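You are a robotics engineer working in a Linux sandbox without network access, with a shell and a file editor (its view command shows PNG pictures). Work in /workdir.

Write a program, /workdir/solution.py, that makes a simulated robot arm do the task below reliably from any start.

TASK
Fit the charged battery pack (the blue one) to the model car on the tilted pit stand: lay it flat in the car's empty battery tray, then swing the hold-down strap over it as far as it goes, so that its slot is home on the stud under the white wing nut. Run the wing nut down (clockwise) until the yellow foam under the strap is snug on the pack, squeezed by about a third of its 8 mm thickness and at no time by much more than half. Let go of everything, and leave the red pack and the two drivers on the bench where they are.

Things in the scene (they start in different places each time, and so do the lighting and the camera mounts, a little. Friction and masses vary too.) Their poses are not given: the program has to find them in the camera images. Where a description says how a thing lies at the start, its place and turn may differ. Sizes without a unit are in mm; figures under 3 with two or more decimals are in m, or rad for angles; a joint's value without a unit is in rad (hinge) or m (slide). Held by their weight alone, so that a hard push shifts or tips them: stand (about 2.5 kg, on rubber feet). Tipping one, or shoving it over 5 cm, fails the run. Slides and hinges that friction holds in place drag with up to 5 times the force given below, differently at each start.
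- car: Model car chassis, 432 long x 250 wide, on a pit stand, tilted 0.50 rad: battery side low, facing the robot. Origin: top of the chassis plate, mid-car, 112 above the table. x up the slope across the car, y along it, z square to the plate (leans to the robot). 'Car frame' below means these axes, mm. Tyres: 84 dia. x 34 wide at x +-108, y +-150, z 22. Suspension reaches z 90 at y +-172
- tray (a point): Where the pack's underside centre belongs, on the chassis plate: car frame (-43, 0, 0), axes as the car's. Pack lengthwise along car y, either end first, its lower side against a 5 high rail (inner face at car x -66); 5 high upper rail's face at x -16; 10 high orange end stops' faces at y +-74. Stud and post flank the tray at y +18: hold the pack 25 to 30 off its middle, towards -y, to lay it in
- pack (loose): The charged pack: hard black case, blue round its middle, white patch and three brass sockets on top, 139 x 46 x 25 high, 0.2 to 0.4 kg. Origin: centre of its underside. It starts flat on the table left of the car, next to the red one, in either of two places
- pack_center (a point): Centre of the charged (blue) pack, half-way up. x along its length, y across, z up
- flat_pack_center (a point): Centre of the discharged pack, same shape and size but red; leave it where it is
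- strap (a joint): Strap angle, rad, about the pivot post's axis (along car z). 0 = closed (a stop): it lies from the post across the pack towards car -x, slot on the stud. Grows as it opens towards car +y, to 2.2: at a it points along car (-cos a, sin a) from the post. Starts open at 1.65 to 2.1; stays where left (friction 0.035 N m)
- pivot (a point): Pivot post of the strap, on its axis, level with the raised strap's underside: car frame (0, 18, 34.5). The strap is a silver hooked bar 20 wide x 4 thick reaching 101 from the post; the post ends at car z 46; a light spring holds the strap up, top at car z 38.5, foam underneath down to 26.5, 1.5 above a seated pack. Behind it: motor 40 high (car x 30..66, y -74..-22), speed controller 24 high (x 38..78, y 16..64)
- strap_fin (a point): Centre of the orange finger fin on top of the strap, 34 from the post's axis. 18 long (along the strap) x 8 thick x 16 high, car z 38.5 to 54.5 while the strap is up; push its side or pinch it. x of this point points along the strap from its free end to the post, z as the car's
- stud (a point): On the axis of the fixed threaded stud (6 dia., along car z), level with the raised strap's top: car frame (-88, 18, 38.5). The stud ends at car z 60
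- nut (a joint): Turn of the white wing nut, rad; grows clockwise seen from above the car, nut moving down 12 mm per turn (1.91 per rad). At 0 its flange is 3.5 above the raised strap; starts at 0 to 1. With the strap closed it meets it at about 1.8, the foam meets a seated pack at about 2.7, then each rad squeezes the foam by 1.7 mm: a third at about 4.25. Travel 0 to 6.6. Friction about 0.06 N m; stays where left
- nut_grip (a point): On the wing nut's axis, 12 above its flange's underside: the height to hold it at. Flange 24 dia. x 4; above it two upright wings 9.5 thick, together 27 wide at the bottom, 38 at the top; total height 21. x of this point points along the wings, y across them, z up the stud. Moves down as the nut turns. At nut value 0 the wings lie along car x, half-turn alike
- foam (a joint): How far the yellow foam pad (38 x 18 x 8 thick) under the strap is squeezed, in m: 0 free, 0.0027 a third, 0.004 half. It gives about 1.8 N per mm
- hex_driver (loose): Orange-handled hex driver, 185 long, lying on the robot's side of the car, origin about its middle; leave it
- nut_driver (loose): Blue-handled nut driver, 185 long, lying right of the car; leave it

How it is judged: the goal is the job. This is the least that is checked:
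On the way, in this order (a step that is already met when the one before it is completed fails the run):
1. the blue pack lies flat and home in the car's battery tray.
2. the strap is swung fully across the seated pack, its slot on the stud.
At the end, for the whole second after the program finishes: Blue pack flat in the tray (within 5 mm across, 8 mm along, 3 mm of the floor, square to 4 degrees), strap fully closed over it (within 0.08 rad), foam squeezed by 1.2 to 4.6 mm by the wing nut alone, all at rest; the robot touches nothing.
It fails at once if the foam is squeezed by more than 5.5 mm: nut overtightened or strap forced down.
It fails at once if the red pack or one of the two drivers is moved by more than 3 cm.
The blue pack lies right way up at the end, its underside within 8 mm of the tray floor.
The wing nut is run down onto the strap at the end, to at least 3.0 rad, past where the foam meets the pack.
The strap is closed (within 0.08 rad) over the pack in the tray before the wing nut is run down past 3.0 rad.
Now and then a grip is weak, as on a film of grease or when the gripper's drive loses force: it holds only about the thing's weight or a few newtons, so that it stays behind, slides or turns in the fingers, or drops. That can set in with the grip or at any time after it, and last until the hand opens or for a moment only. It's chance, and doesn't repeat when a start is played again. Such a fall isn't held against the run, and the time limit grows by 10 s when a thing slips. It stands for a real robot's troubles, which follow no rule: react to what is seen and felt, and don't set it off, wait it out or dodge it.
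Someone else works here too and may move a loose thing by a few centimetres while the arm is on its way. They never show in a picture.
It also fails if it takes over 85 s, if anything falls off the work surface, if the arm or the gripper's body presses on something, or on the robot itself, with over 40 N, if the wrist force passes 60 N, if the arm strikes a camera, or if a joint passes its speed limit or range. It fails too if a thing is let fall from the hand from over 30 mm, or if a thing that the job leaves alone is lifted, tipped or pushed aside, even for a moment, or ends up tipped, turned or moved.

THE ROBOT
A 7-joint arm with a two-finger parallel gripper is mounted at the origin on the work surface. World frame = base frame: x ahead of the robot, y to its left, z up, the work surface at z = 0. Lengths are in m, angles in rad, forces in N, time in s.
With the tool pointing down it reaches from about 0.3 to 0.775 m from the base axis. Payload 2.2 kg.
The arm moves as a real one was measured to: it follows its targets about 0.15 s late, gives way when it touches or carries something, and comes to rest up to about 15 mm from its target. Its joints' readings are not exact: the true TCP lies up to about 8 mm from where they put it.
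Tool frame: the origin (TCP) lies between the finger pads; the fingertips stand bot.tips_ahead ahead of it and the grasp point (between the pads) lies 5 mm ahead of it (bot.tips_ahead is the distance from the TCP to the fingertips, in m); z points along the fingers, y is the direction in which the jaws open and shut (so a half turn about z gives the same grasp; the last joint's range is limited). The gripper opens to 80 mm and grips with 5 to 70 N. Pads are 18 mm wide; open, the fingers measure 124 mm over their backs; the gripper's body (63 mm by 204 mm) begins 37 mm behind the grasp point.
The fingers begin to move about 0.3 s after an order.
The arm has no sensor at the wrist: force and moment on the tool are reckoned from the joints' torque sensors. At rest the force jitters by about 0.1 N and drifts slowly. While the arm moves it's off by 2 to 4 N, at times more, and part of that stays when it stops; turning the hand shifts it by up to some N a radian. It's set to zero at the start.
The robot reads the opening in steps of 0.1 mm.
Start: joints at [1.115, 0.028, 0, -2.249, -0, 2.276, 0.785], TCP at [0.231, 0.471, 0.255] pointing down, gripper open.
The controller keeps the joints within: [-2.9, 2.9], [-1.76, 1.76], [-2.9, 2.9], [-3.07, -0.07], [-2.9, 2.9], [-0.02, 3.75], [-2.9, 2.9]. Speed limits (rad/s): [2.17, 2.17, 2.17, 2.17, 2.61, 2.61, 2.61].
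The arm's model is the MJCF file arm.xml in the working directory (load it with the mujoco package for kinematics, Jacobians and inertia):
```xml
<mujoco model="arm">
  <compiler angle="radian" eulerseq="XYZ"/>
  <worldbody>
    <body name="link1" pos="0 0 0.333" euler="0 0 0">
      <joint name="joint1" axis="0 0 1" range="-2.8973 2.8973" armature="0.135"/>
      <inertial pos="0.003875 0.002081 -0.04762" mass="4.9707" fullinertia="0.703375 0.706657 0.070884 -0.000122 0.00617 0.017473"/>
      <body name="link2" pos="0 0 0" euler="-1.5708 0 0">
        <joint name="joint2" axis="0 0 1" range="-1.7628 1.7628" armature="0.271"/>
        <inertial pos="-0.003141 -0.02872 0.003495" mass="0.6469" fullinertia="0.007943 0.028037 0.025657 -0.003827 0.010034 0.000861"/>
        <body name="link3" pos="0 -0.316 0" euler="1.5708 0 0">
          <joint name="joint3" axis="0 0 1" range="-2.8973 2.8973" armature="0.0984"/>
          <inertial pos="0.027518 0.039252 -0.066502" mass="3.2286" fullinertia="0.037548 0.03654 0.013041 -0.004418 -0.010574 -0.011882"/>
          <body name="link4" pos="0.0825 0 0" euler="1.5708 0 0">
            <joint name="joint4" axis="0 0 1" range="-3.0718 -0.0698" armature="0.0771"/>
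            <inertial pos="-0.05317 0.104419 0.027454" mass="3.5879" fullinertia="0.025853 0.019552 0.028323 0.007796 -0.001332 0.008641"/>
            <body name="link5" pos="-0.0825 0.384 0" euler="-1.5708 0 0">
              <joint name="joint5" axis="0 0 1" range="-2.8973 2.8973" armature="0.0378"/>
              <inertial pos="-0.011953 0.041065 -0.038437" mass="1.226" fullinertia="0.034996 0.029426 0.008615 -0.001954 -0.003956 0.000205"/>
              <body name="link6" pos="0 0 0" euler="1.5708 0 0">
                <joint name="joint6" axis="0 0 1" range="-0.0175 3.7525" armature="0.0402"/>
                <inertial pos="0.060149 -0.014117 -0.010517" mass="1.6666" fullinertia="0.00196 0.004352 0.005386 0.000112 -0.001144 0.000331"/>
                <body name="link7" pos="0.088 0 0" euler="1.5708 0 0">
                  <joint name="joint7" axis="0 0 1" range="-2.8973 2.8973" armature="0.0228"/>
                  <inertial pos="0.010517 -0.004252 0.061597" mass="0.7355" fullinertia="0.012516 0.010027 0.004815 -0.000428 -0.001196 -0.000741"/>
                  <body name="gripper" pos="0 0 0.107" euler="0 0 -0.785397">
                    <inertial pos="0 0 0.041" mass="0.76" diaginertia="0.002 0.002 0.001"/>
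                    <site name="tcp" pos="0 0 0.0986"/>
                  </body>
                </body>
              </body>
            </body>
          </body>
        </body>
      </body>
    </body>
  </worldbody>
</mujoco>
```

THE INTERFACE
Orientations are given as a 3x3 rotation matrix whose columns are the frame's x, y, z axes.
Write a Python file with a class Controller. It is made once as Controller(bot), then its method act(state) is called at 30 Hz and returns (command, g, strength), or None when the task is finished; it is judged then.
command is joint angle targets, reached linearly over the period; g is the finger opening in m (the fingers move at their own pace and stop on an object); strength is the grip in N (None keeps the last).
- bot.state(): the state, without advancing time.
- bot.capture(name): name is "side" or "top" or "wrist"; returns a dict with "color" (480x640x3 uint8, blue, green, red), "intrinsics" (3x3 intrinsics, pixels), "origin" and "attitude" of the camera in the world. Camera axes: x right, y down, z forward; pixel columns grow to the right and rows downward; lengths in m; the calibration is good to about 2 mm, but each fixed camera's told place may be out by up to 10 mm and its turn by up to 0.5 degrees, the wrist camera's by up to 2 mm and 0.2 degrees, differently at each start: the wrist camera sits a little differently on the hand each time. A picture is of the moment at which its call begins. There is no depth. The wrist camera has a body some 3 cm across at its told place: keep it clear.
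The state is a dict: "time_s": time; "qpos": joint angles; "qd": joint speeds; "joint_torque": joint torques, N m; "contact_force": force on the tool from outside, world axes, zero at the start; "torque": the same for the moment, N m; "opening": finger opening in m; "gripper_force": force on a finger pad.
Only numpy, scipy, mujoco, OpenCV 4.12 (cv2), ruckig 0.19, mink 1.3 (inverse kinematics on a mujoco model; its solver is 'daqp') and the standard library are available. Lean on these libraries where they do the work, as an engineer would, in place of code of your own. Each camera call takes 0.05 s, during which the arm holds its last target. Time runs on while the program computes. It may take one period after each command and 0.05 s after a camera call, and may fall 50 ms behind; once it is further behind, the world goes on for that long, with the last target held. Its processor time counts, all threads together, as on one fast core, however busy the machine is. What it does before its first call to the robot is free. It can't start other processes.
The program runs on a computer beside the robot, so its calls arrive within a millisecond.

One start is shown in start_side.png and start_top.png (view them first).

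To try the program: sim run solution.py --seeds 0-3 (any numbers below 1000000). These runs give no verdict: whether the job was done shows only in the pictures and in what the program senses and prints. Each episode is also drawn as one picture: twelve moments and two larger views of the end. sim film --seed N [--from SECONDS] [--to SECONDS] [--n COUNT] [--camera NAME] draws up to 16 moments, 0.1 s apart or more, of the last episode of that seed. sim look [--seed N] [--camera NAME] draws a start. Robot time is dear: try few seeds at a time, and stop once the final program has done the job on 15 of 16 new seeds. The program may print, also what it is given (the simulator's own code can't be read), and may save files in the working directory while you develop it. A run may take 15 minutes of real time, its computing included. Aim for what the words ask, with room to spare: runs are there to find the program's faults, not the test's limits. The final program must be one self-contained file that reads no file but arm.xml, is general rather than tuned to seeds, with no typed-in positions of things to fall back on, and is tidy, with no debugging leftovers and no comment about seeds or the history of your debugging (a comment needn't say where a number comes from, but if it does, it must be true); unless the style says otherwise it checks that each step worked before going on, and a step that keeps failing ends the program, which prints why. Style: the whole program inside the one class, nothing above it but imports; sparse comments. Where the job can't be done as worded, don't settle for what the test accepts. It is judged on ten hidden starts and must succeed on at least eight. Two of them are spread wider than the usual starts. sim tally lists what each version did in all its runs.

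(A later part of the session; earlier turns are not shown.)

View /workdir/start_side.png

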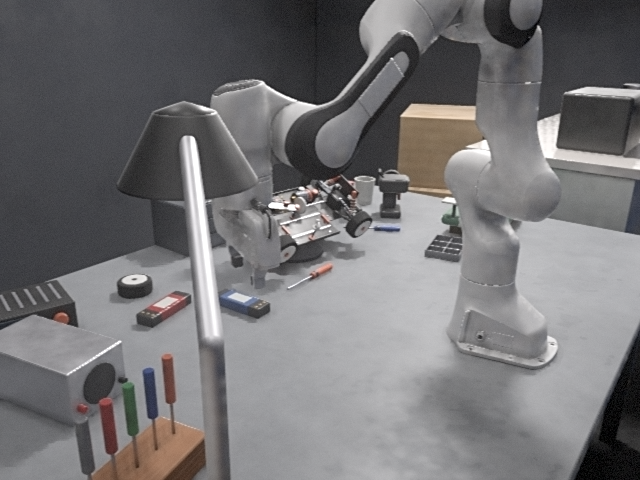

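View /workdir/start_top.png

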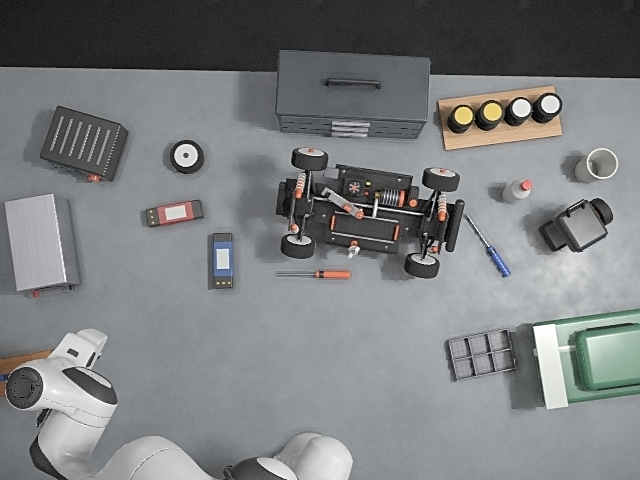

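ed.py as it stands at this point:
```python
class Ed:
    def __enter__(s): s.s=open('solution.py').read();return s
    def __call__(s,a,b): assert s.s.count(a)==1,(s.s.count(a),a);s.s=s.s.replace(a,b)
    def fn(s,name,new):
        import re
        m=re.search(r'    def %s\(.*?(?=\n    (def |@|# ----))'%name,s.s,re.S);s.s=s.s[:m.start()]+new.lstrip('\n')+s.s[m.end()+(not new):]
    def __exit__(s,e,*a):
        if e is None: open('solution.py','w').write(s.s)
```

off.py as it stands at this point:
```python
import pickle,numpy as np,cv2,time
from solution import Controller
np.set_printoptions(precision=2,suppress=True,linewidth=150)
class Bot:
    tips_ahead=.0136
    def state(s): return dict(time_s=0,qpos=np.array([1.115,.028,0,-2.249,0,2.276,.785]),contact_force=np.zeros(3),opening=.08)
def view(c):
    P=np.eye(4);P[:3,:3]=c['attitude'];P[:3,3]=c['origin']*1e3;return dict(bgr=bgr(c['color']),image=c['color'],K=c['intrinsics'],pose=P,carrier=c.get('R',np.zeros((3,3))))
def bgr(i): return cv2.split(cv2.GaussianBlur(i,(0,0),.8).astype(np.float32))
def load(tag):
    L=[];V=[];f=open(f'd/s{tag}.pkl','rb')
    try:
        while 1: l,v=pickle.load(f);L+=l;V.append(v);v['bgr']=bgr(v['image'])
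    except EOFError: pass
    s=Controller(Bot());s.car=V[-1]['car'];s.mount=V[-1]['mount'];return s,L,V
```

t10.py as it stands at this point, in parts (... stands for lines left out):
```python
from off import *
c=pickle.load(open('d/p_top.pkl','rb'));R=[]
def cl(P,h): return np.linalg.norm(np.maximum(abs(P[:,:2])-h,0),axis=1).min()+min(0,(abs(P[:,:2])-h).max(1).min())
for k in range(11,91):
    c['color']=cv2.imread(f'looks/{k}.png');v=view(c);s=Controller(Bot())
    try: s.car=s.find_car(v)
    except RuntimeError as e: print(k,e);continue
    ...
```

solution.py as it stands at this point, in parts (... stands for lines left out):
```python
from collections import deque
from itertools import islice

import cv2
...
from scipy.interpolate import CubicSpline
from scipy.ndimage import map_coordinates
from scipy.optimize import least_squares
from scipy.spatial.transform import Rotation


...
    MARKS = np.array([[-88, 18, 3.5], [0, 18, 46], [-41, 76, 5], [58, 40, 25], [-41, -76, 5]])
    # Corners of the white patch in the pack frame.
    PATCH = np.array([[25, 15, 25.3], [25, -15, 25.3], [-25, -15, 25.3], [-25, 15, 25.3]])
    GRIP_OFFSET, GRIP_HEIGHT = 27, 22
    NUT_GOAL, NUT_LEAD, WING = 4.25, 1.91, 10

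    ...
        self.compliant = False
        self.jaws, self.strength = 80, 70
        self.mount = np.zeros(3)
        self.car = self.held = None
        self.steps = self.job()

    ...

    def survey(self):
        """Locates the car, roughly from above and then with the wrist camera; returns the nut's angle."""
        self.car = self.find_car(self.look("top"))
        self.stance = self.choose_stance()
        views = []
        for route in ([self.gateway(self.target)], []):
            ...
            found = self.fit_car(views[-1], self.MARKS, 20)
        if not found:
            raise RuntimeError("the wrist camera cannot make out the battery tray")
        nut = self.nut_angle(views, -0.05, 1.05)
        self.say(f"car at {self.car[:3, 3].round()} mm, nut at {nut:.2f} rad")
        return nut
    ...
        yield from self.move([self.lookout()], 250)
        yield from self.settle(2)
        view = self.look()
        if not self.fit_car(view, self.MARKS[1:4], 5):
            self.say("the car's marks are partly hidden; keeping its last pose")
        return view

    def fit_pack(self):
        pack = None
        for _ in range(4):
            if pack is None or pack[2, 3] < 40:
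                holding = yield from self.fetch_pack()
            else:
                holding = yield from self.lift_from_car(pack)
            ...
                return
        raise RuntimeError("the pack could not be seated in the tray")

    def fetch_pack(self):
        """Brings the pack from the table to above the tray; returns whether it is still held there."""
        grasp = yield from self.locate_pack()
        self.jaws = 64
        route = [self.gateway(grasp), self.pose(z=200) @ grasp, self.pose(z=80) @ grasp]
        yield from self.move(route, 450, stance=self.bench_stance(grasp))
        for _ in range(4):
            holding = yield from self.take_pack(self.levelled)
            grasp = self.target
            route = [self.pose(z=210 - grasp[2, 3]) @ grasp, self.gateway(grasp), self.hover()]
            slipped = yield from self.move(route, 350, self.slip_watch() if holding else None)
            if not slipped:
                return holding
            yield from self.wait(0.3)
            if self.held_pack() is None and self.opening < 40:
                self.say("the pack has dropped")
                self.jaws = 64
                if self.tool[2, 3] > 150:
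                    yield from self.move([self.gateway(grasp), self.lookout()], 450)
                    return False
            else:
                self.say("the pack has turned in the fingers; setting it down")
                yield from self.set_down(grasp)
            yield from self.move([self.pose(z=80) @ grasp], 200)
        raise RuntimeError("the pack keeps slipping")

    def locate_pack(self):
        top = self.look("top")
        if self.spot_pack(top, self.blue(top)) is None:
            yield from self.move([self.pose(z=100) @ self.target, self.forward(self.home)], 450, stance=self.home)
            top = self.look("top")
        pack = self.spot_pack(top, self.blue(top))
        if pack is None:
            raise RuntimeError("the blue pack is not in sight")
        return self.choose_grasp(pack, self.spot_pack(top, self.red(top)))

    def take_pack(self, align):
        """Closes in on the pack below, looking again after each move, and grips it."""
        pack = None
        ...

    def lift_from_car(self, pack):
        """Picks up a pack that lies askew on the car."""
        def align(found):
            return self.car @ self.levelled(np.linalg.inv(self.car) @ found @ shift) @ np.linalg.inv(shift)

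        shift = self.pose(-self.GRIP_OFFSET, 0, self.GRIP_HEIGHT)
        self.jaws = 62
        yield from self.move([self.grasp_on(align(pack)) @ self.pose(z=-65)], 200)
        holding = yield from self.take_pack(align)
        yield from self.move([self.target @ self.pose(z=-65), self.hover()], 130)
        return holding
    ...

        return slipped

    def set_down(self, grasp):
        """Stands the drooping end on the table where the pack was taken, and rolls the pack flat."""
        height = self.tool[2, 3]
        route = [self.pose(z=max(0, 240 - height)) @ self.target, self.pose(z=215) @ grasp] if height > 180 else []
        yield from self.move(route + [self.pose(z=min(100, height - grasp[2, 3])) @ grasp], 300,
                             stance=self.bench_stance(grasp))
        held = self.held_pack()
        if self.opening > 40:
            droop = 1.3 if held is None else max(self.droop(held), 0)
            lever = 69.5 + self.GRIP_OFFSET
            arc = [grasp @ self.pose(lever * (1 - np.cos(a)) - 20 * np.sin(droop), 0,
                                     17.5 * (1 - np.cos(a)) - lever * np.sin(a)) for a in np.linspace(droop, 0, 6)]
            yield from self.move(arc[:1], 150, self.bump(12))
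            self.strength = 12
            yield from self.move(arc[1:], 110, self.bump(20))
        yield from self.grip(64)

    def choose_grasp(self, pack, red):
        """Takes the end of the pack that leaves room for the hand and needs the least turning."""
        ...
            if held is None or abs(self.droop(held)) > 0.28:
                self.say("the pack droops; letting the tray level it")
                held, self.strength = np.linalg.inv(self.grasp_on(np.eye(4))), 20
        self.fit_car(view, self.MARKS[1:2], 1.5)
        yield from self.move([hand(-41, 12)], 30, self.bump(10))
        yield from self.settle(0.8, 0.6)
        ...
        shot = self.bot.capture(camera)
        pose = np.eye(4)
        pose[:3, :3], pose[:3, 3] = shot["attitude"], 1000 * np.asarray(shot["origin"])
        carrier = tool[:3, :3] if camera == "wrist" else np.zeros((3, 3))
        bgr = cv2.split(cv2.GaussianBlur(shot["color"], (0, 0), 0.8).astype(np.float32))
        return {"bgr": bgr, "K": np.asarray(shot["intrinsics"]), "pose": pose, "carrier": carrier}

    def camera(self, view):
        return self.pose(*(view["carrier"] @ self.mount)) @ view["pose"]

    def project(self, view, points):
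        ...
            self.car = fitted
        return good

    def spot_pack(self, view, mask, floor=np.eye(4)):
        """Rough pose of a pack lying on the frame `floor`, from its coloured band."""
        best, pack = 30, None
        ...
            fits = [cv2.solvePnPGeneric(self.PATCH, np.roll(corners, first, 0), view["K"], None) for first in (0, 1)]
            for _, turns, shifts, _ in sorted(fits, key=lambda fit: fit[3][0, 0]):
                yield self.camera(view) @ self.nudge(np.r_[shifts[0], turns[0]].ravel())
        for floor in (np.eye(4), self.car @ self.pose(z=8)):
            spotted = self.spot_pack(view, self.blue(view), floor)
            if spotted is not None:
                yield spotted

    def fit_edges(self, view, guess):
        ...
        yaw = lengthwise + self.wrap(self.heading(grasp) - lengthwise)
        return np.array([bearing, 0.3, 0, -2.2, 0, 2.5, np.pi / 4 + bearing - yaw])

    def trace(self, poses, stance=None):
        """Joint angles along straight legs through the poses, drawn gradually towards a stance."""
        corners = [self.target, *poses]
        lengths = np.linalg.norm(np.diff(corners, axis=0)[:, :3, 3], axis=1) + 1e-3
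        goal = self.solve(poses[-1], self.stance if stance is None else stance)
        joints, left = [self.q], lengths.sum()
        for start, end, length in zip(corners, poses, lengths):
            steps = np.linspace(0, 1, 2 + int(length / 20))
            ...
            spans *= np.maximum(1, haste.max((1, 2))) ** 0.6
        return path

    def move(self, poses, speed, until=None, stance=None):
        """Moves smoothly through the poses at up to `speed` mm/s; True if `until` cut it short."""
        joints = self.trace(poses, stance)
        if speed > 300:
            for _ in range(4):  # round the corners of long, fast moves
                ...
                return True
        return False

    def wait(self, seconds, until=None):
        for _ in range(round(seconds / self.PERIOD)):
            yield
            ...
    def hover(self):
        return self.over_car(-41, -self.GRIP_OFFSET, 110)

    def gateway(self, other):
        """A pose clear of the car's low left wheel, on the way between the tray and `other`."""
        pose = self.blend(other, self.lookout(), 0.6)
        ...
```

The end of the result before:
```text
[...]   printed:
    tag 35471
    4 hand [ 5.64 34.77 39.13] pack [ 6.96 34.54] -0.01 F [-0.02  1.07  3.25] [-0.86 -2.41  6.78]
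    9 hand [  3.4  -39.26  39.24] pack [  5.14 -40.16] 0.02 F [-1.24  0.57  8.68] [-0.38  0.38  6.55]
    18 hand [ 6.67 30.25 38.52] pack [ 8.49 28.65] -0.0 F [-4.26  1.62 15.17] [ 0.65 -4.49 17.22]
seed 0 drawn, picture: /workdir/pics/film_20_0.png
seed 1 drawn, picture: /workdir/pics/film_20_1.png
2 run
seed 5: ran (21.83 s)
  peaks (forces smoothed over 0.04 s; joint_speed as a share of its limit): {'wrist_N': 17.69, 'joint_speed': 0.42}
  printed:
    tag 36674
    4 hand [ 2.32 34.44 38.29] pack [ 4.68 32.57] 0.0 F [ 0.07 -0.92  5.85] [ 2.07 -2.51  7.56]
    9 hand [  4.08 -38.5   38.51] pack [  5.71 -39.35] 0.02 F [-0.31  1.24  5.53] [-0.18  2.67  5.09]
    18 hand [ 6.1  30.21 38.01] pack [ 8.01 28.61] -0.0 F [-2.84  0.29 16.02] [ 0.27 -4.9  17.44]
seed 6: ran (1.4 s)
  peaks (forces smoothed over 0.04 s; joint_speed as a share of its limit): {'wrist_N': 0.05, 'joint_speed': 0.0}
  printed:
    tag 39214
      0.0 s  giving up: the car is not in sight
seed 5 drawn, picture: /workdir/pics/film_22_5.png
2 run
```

```bash
cd /workdir; python - <<'E'
from ed import Ed
with Ed() as r:
    r("import islice","import islice, product")
    r("    GRIP_OFFSET, GRIP","""    # Boxes around the car as (centre, half size): tyres, suspension, shock towers, bumpers, chassis.
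    HULL = np.array([[[x, y, 22], [17, 42, 40]] for x in (-108, 108) for y in (-150, 150)]
                    + [[[0, y, 25], [92, 36, 30]] for y in (-148, 148)]
                    + [[[0, y, 70], [55, 12, 22]] for y in (-172, 172)]
                    + [[[0, 0, 12], [50, 216, 16]], [[0, 0, 30], [105, 92, 33]]])
    # Points on the room the hand takes up as it comes in along its axis: body, wrist, camera, fingers.
    HAND = np.array([*product((-30, 30), np.linspace(-102, 102, 9), range(-32, -250, -30)),
                     *product((-46, 46), (0,), range(-100, -250, -30)),
                     *product((60, 92), (-17, 17), range(-62, -250, -30)), (-10, 0, 0), (10, 0, 0)])
    OUTLINE = np.array([*product(np.linspace(-70, 70, 9), (-23, 0, 23), (25,))])
    GRIP_OFFSET, GRIP""")
    r("self.car = self.held = None","self.car = self.stance = self.held = self.clutter = None\n        self.top_error = np.zeros(3)")
    r("""        self.car = self.find_car(self.look("top"))
""","""        top = self.look("top")
        self.car = rough = self.find_car(top)
""")
    r("""        nut = self.nut_angle(views, -0.05""","""        self.top_error[:2] = (self.car - rough)[:2, 3]
        self.clutter = self.find_clutter(top)
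        nut = self.nut_angle(views, -0.05""")
    r("""if camera == "wrist" else np.zeros((3, 3))""","""if camera == "wrist" else None""")
    r("""        return self.pose(*(view["carrier"] @ self.mount)) @ view["pose"]""","""        error = self.top_error if view["carrier"] is None else view["carrier"] @ self.mount
        return self.pose(*error) @ view["pose"]""")
    r.fn('blue','');r.fn('red','')
    r.fn('find_car','''
    def search(self, view, template, origins, turn, yaws):
        """The best pose, and its score, for a template of (image, points, weight) terms."""
        def best(origins, yaws):
            scores = np.array([sum(
                weight * self.sample(image, self.project(view, origins[:, None] + self.apply(turn(yaw), points))).mean(1)
                for image, points, weight in template) for yaw in yaws])
            i, j = np.unravel_index(scores.argmax(), scores.shape)
            return origins[j], yaws[i], scores[i, j]

        origin, yaw, _ = best(origins, yaws)
        around = np.array([*product(range(-10, 11, 2), range(-10, 11, 2), (0,))])
        origin, yaw, score = best(origin + around, yaw + (yaws[1] - yaws[0]) * np.linspace(-1, 1, 11))
        return self.pose(*origin) @ turn(yaw), score

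    def find_car(self, view):
        """Rough pose of the car from its dark tyres, white hubs and orange parts."""
        _, g, r = view["bgr"]
        shade = g / np.median(g)
        orange = cv2.GaussianBlur(np.clip((r - g - np.median(r - g)) / 25, 0, 1), (0, 0), 1.2)
        wheels = [*product((-108, 108), (-150, 150))]
        parts = [*product((-53, -29), (-76, 76), (8,)), (48, -72, 36), (46, -98, 32), *self.MARKS]
        template = [(np.clip(2 - 2.2 * shade, 0, 1), [(x - 4, y + d, 58) for x, y in wheels for d in (-28, 0, 28)], 0.35),
                    (np.clip(2 * shade - 1.2, 0, 1), [(x + 17, y + d, 32) for x, y in wheels for d in (-16, 16)], 0.25),
                    (orange, parts, 0.4)]
        origins = np.array([*product(range(300, 850, 12), range(-550, 550, 12), (self.CAR_HEIGHT,))])
        car, score = self.search(view, template, origins, self.tilted, np.arange(-0.8, 0.81, 0.08))
        if score < 0.5:
            raise RuntimeError("the car is not in sight")
        return car
''')
    r.fn('spot_pack','''
    def spot_pack(self, view, height=0):
        """Rough pose of the blue pack lying level at a height, from its band, patch and dark ends."""
        b, g, r = view["bgr"]
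        blueness = (b - r) / (b + r + 30)
        blue = np.clip((blueness - np.median(blueness) - 0.02) / 0.1, 0, 1)
        shade = np.clip(r / np.median(g), 0.4, 1.2)
        across = (-19, -7, 7, 19)
        band = [*product((-38, -30, 30, 38), across, (25,)), *product((-15, 0, 15), (-20, 20), (25,))]
        patch = [*product((-21, -7, 7, 21), (-11, 0, 11), (25,))]
        ends = [*product((-65, -47, 47, 65), across, (25,))]
        beside = [*product((-55, -33, 33, 55), (-33, 33), (12,))]
        template = [(blue, band, 1), (0.6 * shade - 0.5 * blue, patch, 1),
                    (0.8 * shade + 0.3 * blue, ends, -1), (0.2 * shade - 0.5 * blue, beside, 1)]
        origins = np.array([*product(range(150, 850, 9), range(-600, 700, 9), (height,))])
        nearby = self.sample(blue, self.project(view, origins + [0, 0, 25])).reshape(-1, len(range(-600, 700, 9)))
        origins = origins[np.argsort(-cv2.blur(nearby ** 2, (9, 9)).ravel())[:400]]
        pack, score = self.search(view, template, origins, lambda yaw: self.pose(yaw=yaw), np.arange(0, np.pi, 0.2))
        self.score = score
        return pack if score > 0.4 else None

    def find_clutter(self, view):
        """The sharp edges on the bench, other than the car's and the blue pack's, as points to keep off."""
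        shade = np.log(view["bgr"][1] + 20)
        mask = np.uint8(np.hypot(*np.gradient(shade)) > 0.1)
        signs = np.array([*product((-1, 1), repeat=3)])
        boxes = [self.apply(self.car, centre + signs * (half + 10)) for centre, half in self.HULL]
        pack = self.spot_pack(view)
        if pack is not None:
            boxes.append(self.apply(pack, [0, 0, 12] + signs * [86, 39, 13]))
        for box in boxes:
            cv2.fillConvexPoly(mask, cv2.convexHull(np.int32(self.project(view, box).round())), 0)
        return KDTree(self.on_plane(view, np.argwhere(mask)[:, ::-1], np.eye(4), 15)[:, :2])
''')
    r("from scipy.spatial.transform","from scipy.spatial import KDTree\nfrom scipy.spatial.transform")
    r("""        for floor in (np.eye(4), self.car @ self.pose(z=8)):
            spotted = self.spot_pack(view, self.blue(view), floor)
            if spotted is not None:
                yield spotted""","""        on_table = self.spot_pack(view)
        if on_table is not None:
            yield on_table""")
    r("view, height=0):","view):");r("lying level at a height,","lying on the table,");r("(height,))])","(0,))])")
    r("def trace(self, poses, stance=None):","def trace(self, poses):");r(", until=None, stance=None)",", until=None)");r("self.trace(poses, stance)","self.trace(poses)")
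    r("""        goal = self.solve(poses[-1], self.stance if stance is None else stance)
""","""        x, y, _ = (np.linalg.inv(self.car) @ poses[-1])[:3, 3]
        on_car = abs(x) < 110 and abs(y) < 90
        goal = self.solve(poses[-1], self.stance if on_car else self.bench_stance(poses[-1]))
""")
    r.fn('fetch_pack','''
    def fetch_pack(self):
        """Brings the pack from the table to above the tray; returns whether it is still held there."""
        pack = yield from self.locate_pack()
        hand, _ = self.plan_pick(pack)
        outward = (hand - self.car)[:2, 3]
        viewpoint = self.pose(*(15 * outward / np.linalg.norm(outward))) @ hand @ self.pose(z=-80)
        self.jaws = 64
        yield from self.move([self.gateway(hand), self.aloft(viewpoint), viewpoint], 450)
        for _ in range(4):
            holding = yield from self.take_pack(lambda found: self.plan_pick(self.levelled(found)))
            grasp = self.target
            route = [self.aloft(grasp), self.gateway(grasp), self.hover()]
            if not (yield from self.move(route, 350, self.slip_watch() if holding else None)):
                return holding
            yield from self.wait(0.3)
            if self.opening > 40:
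                self.say("the pack has turned in the fingers; setting it down")
                yield from self.set_down(grasp)
            else:
                self.say("the pack has dropped")
                self.jaws = 64
                if np.linalg.norm((self.tool - grasp)[:2, 3]) > 25:
                    yield from self.move([self.gateway(grasp), self.lookout()], 450)
                    return False
            yield from self.move([grasp @ self.pose(z=-80)], 200)
        raise RuntimeError("the pack keeps slipping")
''')
    r.fn('locate_pack','''
    def locate_pack(self):
        pack = self.spot_pack(self.look("top"))
        if pack is None:
            aside = self.forward(self.home)
            yield from self.move([self.gateway(aside), aside], 450)
            pack = self.spot_pack(self.look("top"))
        if pack is None:
            raise RuntimeError("the blue pack is not to be seen right way up on the table")
        return pack
''')
    r.fn('take_pack','''
    def take_pack(self, plan):
        """Closes in on the pack below, looking again after each move, and grips it."""
        pack = None
        for _ in range(9):
            yield from self.settle(1.5)
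            pack = self.find_pack(self.look(), pack)
            if pack is None:
                if self.tool[2, 3] > 150:
                    break
                yield from self.move([self.target @ self.pose(z=-80)], 200)
                continue
            hand, pull = plan(pack)
            off = np.linalg.inv(hand) @ self.tool
            if pull is not None:
                yield from self.drag_pack(hand, pull)
                pack = pull @ pack
            elif abs(off[0, 3]) > 6 or abs(off[1, 3]) > 4 or np.trace(off) < 3.99:
                yield from self.reach_over(hand)
            elif np.abs(off[:3, 3]).max() > 2.5:
                if (yield from self.move([hand], 70, self.bump(12))):
                    yield from self.move([self.target @ self.pose(z=-45)], 150)
            else:
                self.held = np.linalg.inv(self.tool) @ pack
                yield from self.grip(0, 70)
                if self.held_pack() is not None:
                    return True
                yield from self.grip(64)
        self.say("the pack could not be gripped")
        return False

    def reach_over(self, hand):
        """Goes to 40 mm short of a pose, climbing first if the way there passes close to the car."""
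        start, end = self.target, hand @ self.pose(z=-40)
        route = [start @ self.pose(z=-40)] if (np.linalg.inv(hand) @ start)[2, 3] > -25 else []
        tight = min(self.clearance(self.blend(start, end, share), self.HAND) for share in np.linspace(0.1, 0.9, 9)) < 10
        if tight and hand[2, 3] < 60:
            route = [self.aloft(start), self.aloft(end)]
        yield from self.move(route + [end], 250)

    def drag_pack(self, hand, pull):
        """Presses the fingertips on the pack and slides it over the table."""
        self.say(f"the pack is hemmed in; drawing it out by {np.linalg.norm(pull[:3, 3]):.0f} mm")
        yield from self.reach_over(hand)
        self.jaws = 8
        yield from self.move([hand @ self.pose(z=-10)], 70)
        yield from self.settle(2)
        self.relax()
        yield from self.move([self.pose(z=-13) @ hand], 40, self.bump(16))
        yield from self.move([pull @ self.target], 80, self.bump(20))
        yield from self.wait(0.2)
        self.stiffen()
        yield from self.move([self.target @ self.pose(z=-70)], 180)
        yield from self.grip(64)
''')
    r("""        def align(found):
            return self.car @ self.levelled(np.linalg.inv(self.car) @ found @ shift) @ np.linalg.inv(shift)

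        shift = self.pose(-self.GRIP_OFFSET, 0, self.GRIP_HEIGHT)
""","""        def plan(found):
            grasp = np.linalg.inv(self.car) @ self.grasp_on(found)
            return self.over_car(*grasp[:3, 3], self.heading(grasp)), None

""");r("self.grasp_on(align(pack)) @","plan(pack)[0] @");r("self.take_pack(align)","self.take_pack(plan)")
    r.fn('set_down','''
    def set_down(self, grasp):
        """Stands the drooping end on the table where the pack was taken, and lowers the pack flat."""
        if np.linalg.norm((self.tool - grasp)[:2, 3]) > 25:
            route = [self.target, self.gateway(grasp), self.aloft(grasp)]
            if np.linalg.norm((route[0] - grasp)[:2, 3]) < np.linalg.norm((route[1] - grasp)[:2, 3]):
                del route[1]
            yield from self.move([self.pose(z=70) @ pose for pose in route] + [grasp @ self.pose(z=-130)], 320)
        held = self.held_pack()
        if self.opening > 40:
            hang = 120 if held is None else self.apply(held, [[70, 0, 0], [-70, 0, 0]])[:, 2].max() - self.GRIP_HEIGHT
            hang = min(hang, (self.tool - grasp)[2, 3])
            yield from self.move([grasp @ self.pose(hang / 8, 0, 3 - hang)], 90, self.bump(10))
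            self.strength = 15
            yield from self.move([grasp @ self.pose(-hang / 6, 0, -0.8 * hang), grasp], 90, self.bump(20))
        yield from self.grip(64)
''')
    r.fn('choose_grasp','''
    def plan_pick(self, pack):
        """A grasp for the pack and None, or where to press on it and how to slide it into the open."""
        def cramp(grasp, wanted):
            lifted = [self.OUTLINE[::2] + [self.GRIP_OFFSET, 0, -z] for z in range(25, 250, 45)]
            fingers = [*product((-9, 9), (-44, -32, 32, 44), (0,))]
            return max(0, wanted - self.clearance(grasp, np.vstack([self.HAND, *lifted]))), self.crowding(grasp, fingers)

        def turning(hand, limit):
            wrist = self.bench_stance(hand)[6]
            return abs(wrist - self.q[6]) + 1000 * (abs(wrist) > limit)

        grasps = [self.grasp_on(pack @ self.pose(yaw=yaw)) for yaw in (0, np.pi)]
        grasps = [grasp for grasp in grasps if turning(grasp, 2.7) < 1000]
        roomy = [grasp for grasp in grasps if cramp(grasp, 14)[0] == 0]
        if roomy:
            return min(roomy, key=lambda grasp: turning(grasp, 2.7) + cramp(grasp, 14)[1] / 2), None

        presses = []
        for along, yaw, lean in product((-52, -30, 0, 30, 52), np.arange(16) * np.pi / 8, (0, 0.3, 0.55)):
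            tip = pack @ self.down(along, 0, 25 + 9 * np.sin(lean), yaw) @ self.nudge(np.array([0, 0, 0, 0, -lean, 0.0]))
            hand = tip @ self.pose(z=-self.tips)
            in_view = abs(along * np.sin(yaw)) < 45
            cost = max(0, 25 - self.clearance(hand, self.HAND)) + turning(hand, 2.7 - lean) + 8 * lean + abs(along) / 20
            presses.append((cost + 5 * (not in_view), hand))
        hand = min(presses, key=lambda press: press[0])[1]
        if self.clearance(hand, self.HAND) < 4:
            raise RuntimeError("the pack lies too far under the car to be reached")

        def effort(pull):
            steps = [self.blend(np.eye(4), pull, share) for share in (0.25, 0.5, 0.75, 1)]
            ends = (np.dot(cramp(pull @ grasp, 36), (6, 4)) for grasp in grasps)
            return (np.linalg.norm(pull[:3, 3]) + min(ends)
                    + 15 * max(self.crowding(step @ pack, self.OUTLINE) for step in steps)
                    + 15 * max(0, 20 - min(self.clearance(step @ hand, self.HAND) for step in steps[::3]))
                    + 5 * max(0, abs(np.hypot(*(pull @ pack)[:2, 3]) - 550) - 190))

        pulls = [self.pose(length * np.cos(way), length * np.sin(way))
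                 for length, way in product((25, 45, 65, 90, 120, 150), np.arange(20) * np.pi / 10)]
        return hand, min(pulls, key=effort)

    def clearance(self, pose, points):
        """The least distance from the car of points given in a frame; negative inside it."""
        beyond = np.abs(self.apply(np.linalg.inv(self.car) @ pose, points)[:, None] - self.HULL[:, 0]) - self.HULL[:, 1]
        return np.min(np.linalg.norm(np.maximum(beyond, 0), axis=2) + np.minimum(beyond.max(2), 0))

    def crowding(self, pose, points):
        """How far points given in a frame reach into a 15 mm margin around the things on the bench."""
        return max(0, 15 - self.clutter.query(self.apply(pose, points)[:, :2])[0].min())
''')
    r("    def gateway(",'''    def aloft(self, hand):
        """A pose by the bench drawn back along the tool's axis until it is well above the car beside it."""
        uphill = (np.linalg.inv(self.levelled(self.car)) @ hand)[0, 3]
        height = np.interp(uphill, (-150, 0), (210, 275))
        return hand @ self.pose(z=(height - hand[2, 3]) / hand[2, 2])

    def gateway(''')
    r("        self.fit_car(view, self.MARKS[1:2], 1.5)","        self.follow_car(view, self.MARKS[:2], 1.5)")
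    r("""        if not self.fit_car(view, self.MARKS[1:4], 5):
            self.say("the car's marks are partly hidden; keeping its last pose")
""","""        self.follow_car(view, self.MARKS[1:4], 5)
""")
    r("    def spot_pack(",'''    def follow_car(self, view, marks, doubt):
        """Corrects the car's pose a little or, if that does not fit, as much as a nudged stand needs."""
        if not (self.fit_car(view, marks, doubt) or self.fit_car(view, marks, 15)):
            self.say("the car's marks are partly hidden; keeping its last pose")

    def spot_pack(''')
E
cat > t10.py <<'E'
from off import *
import sys
c=pickle.load(open('d/p_top.pkl','rb'));I=[];S=[];J=[]
for k in range(11,91):
    c['color']=cv2.imread(f'looks/{k}.png');v=view(c);v['carrier']=None;s=Controller(Bot());s.q[6]=-.7;sc=[];o=s.search;s.search=lambda *a:(x:=o(*a),sc.append(x[1]))[0];im=c['color'].copy();pull=None;t0=time.time()
    def dr(T,P,col): cv2.polylines(im,[cv2.convexHull(np.int32(s.project(v,s.apply(T,P)).round()))],1,col)
    try:
        s.car=s.find_car(v);t1=time.time();p=s.spot_pack(v);t2=time.time();s.clutter=s.find_clutter(v)
        u=s.project(v,np.c_[s.clutter.data,np.full(s.clutter.n,15)]).round().astype(int);im[u[:,1],u[:,0]]=(255,0,255)
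        for ce,h in s.HULL[[0,1,2,3,8]]: dr(s.car,ce+h*np.array([[a,b,d] for a in(-1,1) for b in(-1,1) for d in(-1,1)]),(0,255,0))
        dr(p,s.OUTLINE,(255,255,0));t3=time.time();h,pull=s.plan_pick(p);t4=time.time();dr(h,s.HAND[s.HAND[:,2]>-70],(0,255,255))
        if pull is not None: dr(pull@p,s.OUTLINE,(0,0,255));print(k,'pull',pull[:2,3],'lean',np.arccos(-h[2,2]).round(2),'clear',s.clearance(h,s.HAND).round(),'then',s.plan_pick(pull@p)[1] is None,s.crowding(pull@p,s.OUTLINE),np.r_[t1-t0,t2-t1,t4-t3])
    except Exception as e: print(k,repr(e));pull=1
    S.append([k,*sc[:2]]);im=im[100:350,110:480].copy();cv2.putText(im,str(k),(3,20),0,.7,(0,255,255),2);(J if pull is None else I).append(im)
S=np.array(S);print(S[S[:,1].argsort()[:5]],S[S[:,2].argsort()[:6]])
def sv(I,fn,n,f=1):
    while len(I)%n: I.append(I[0]*0)
    cv2.imwrite(fn,cv2.resize(np.vstack([np.hstack(I[k:k+n]) for k in range(0,len(I),n)]),None,fx=f,fy=f,interpolation=cv2.INTER_AREA))
sv(I,'m.png',4);sv(J,'m2.png',7,.7)
E
python t10.py
```

View /workdir/m.png

View /workdir/m2.png

```text
11 pull [-52.59  38.21] lean 0.0 clear 26.0 then True 0 [0.3  0.05 0.21]
12 pull [ 0. 65.] lean 0.0 clear 38.0 then True 0 [0.26 0.04 0.17]
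13 pull [-52.59  38.21] lean 0.0 clear 44.0 then True 0 [0.26 0.04 0.17]
15 pull [27.81 85.6 ] lean 0.0 clear 36.0 then True 0 [0.27 0.05 0.16]
19 pull [27.81 85.6 ] lean 0.3 clear 30.0 then True 0 [0.27 0.04 0.19]
32 pull [52.9  72.81] lean 0.0 clear 45.0 then True 0 [0.26 0.04 0.17]
33 pull [-36.41  26.45] lean 0.0 clear 27.0 then True 0 [0.26 0.05 0.2 ]
34 pull [-70.53 -97.08] lean 0.3 clear 28.0 then True 0 [0.27 0.05 0.16]
38 pull [13.91 42.8 ] lean 0.0 clear 73.0 then True 0 [0.31 0.05 0.16]
39 pull [  0. 120.] lean 0.3 clear 32.0 then True 0 [0.27 0.04 0.2 ]
41 pull [ 7.73 23.78] lean 0.0 clear 45.0 then True 0 [0.25 0.05 0.18]
46 pull [ 0. 45.] lean 0.0 clear 54.0 then True 0 [0.24 0.04 0.2 ]
48 pull [13.91 42.8 ] lean 0.0 clear 32.0 then True 0 [0.23 0.04 0.21]
57 pull [-13.91  42.8 ] lean 0.0 clear 45.0 then True 0 [0.25 0.04 0.16]
58 TypeError("'NoneType' object is not subscriptable")
59 pull [ 0. 65.] lean 0.0 clear 40.0 then True 0 [0.24 0.04 0.18]
64 pull [-20.09  61.82] lean 0.0 clear 29.0 then True 0 [0.25 0.04 0.21]
65 pull [-52.59 -38.21] lean 0.0 clear 30.0 then True 0 [0.26 0.04 0.17]
66 pull [-13.91  42.8 ] lean 0.0 clear 37.0 then True 0 [0.25 0.04 0.19]
76 pull [13.91 42.8 ] lean 0.0 clear 28.0 then True 0 [0.27 0.05 0.19]
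77 pull [38.21 52.59] lean 0.0 clear 61.0 then True 0 [0.27 0.05 0.16]
83 pull [-38.21  52.59] lean 0.0 clear 41.0 then True 0 [0.28 0.05 0.16]
84 pull [ 0. 90.] lean 0.3 clear 29.0 then True 0 [0.25 0.04 0.18]
[[90.    0.79  1.3 ]
 [35.    0.83  1.29]
 [46.    0.84  1.39]
 [81.    0.84  1.4 ]
 [54.    0.85  1.31]] [[58.    0.86  0.38]
 [74.    0.97  0.64]
 [86.    0.88  0.81]
 [39.    0.98  0.81]
 [59.    0.95  0.94]
 [71.    0.91  0.98]]
```

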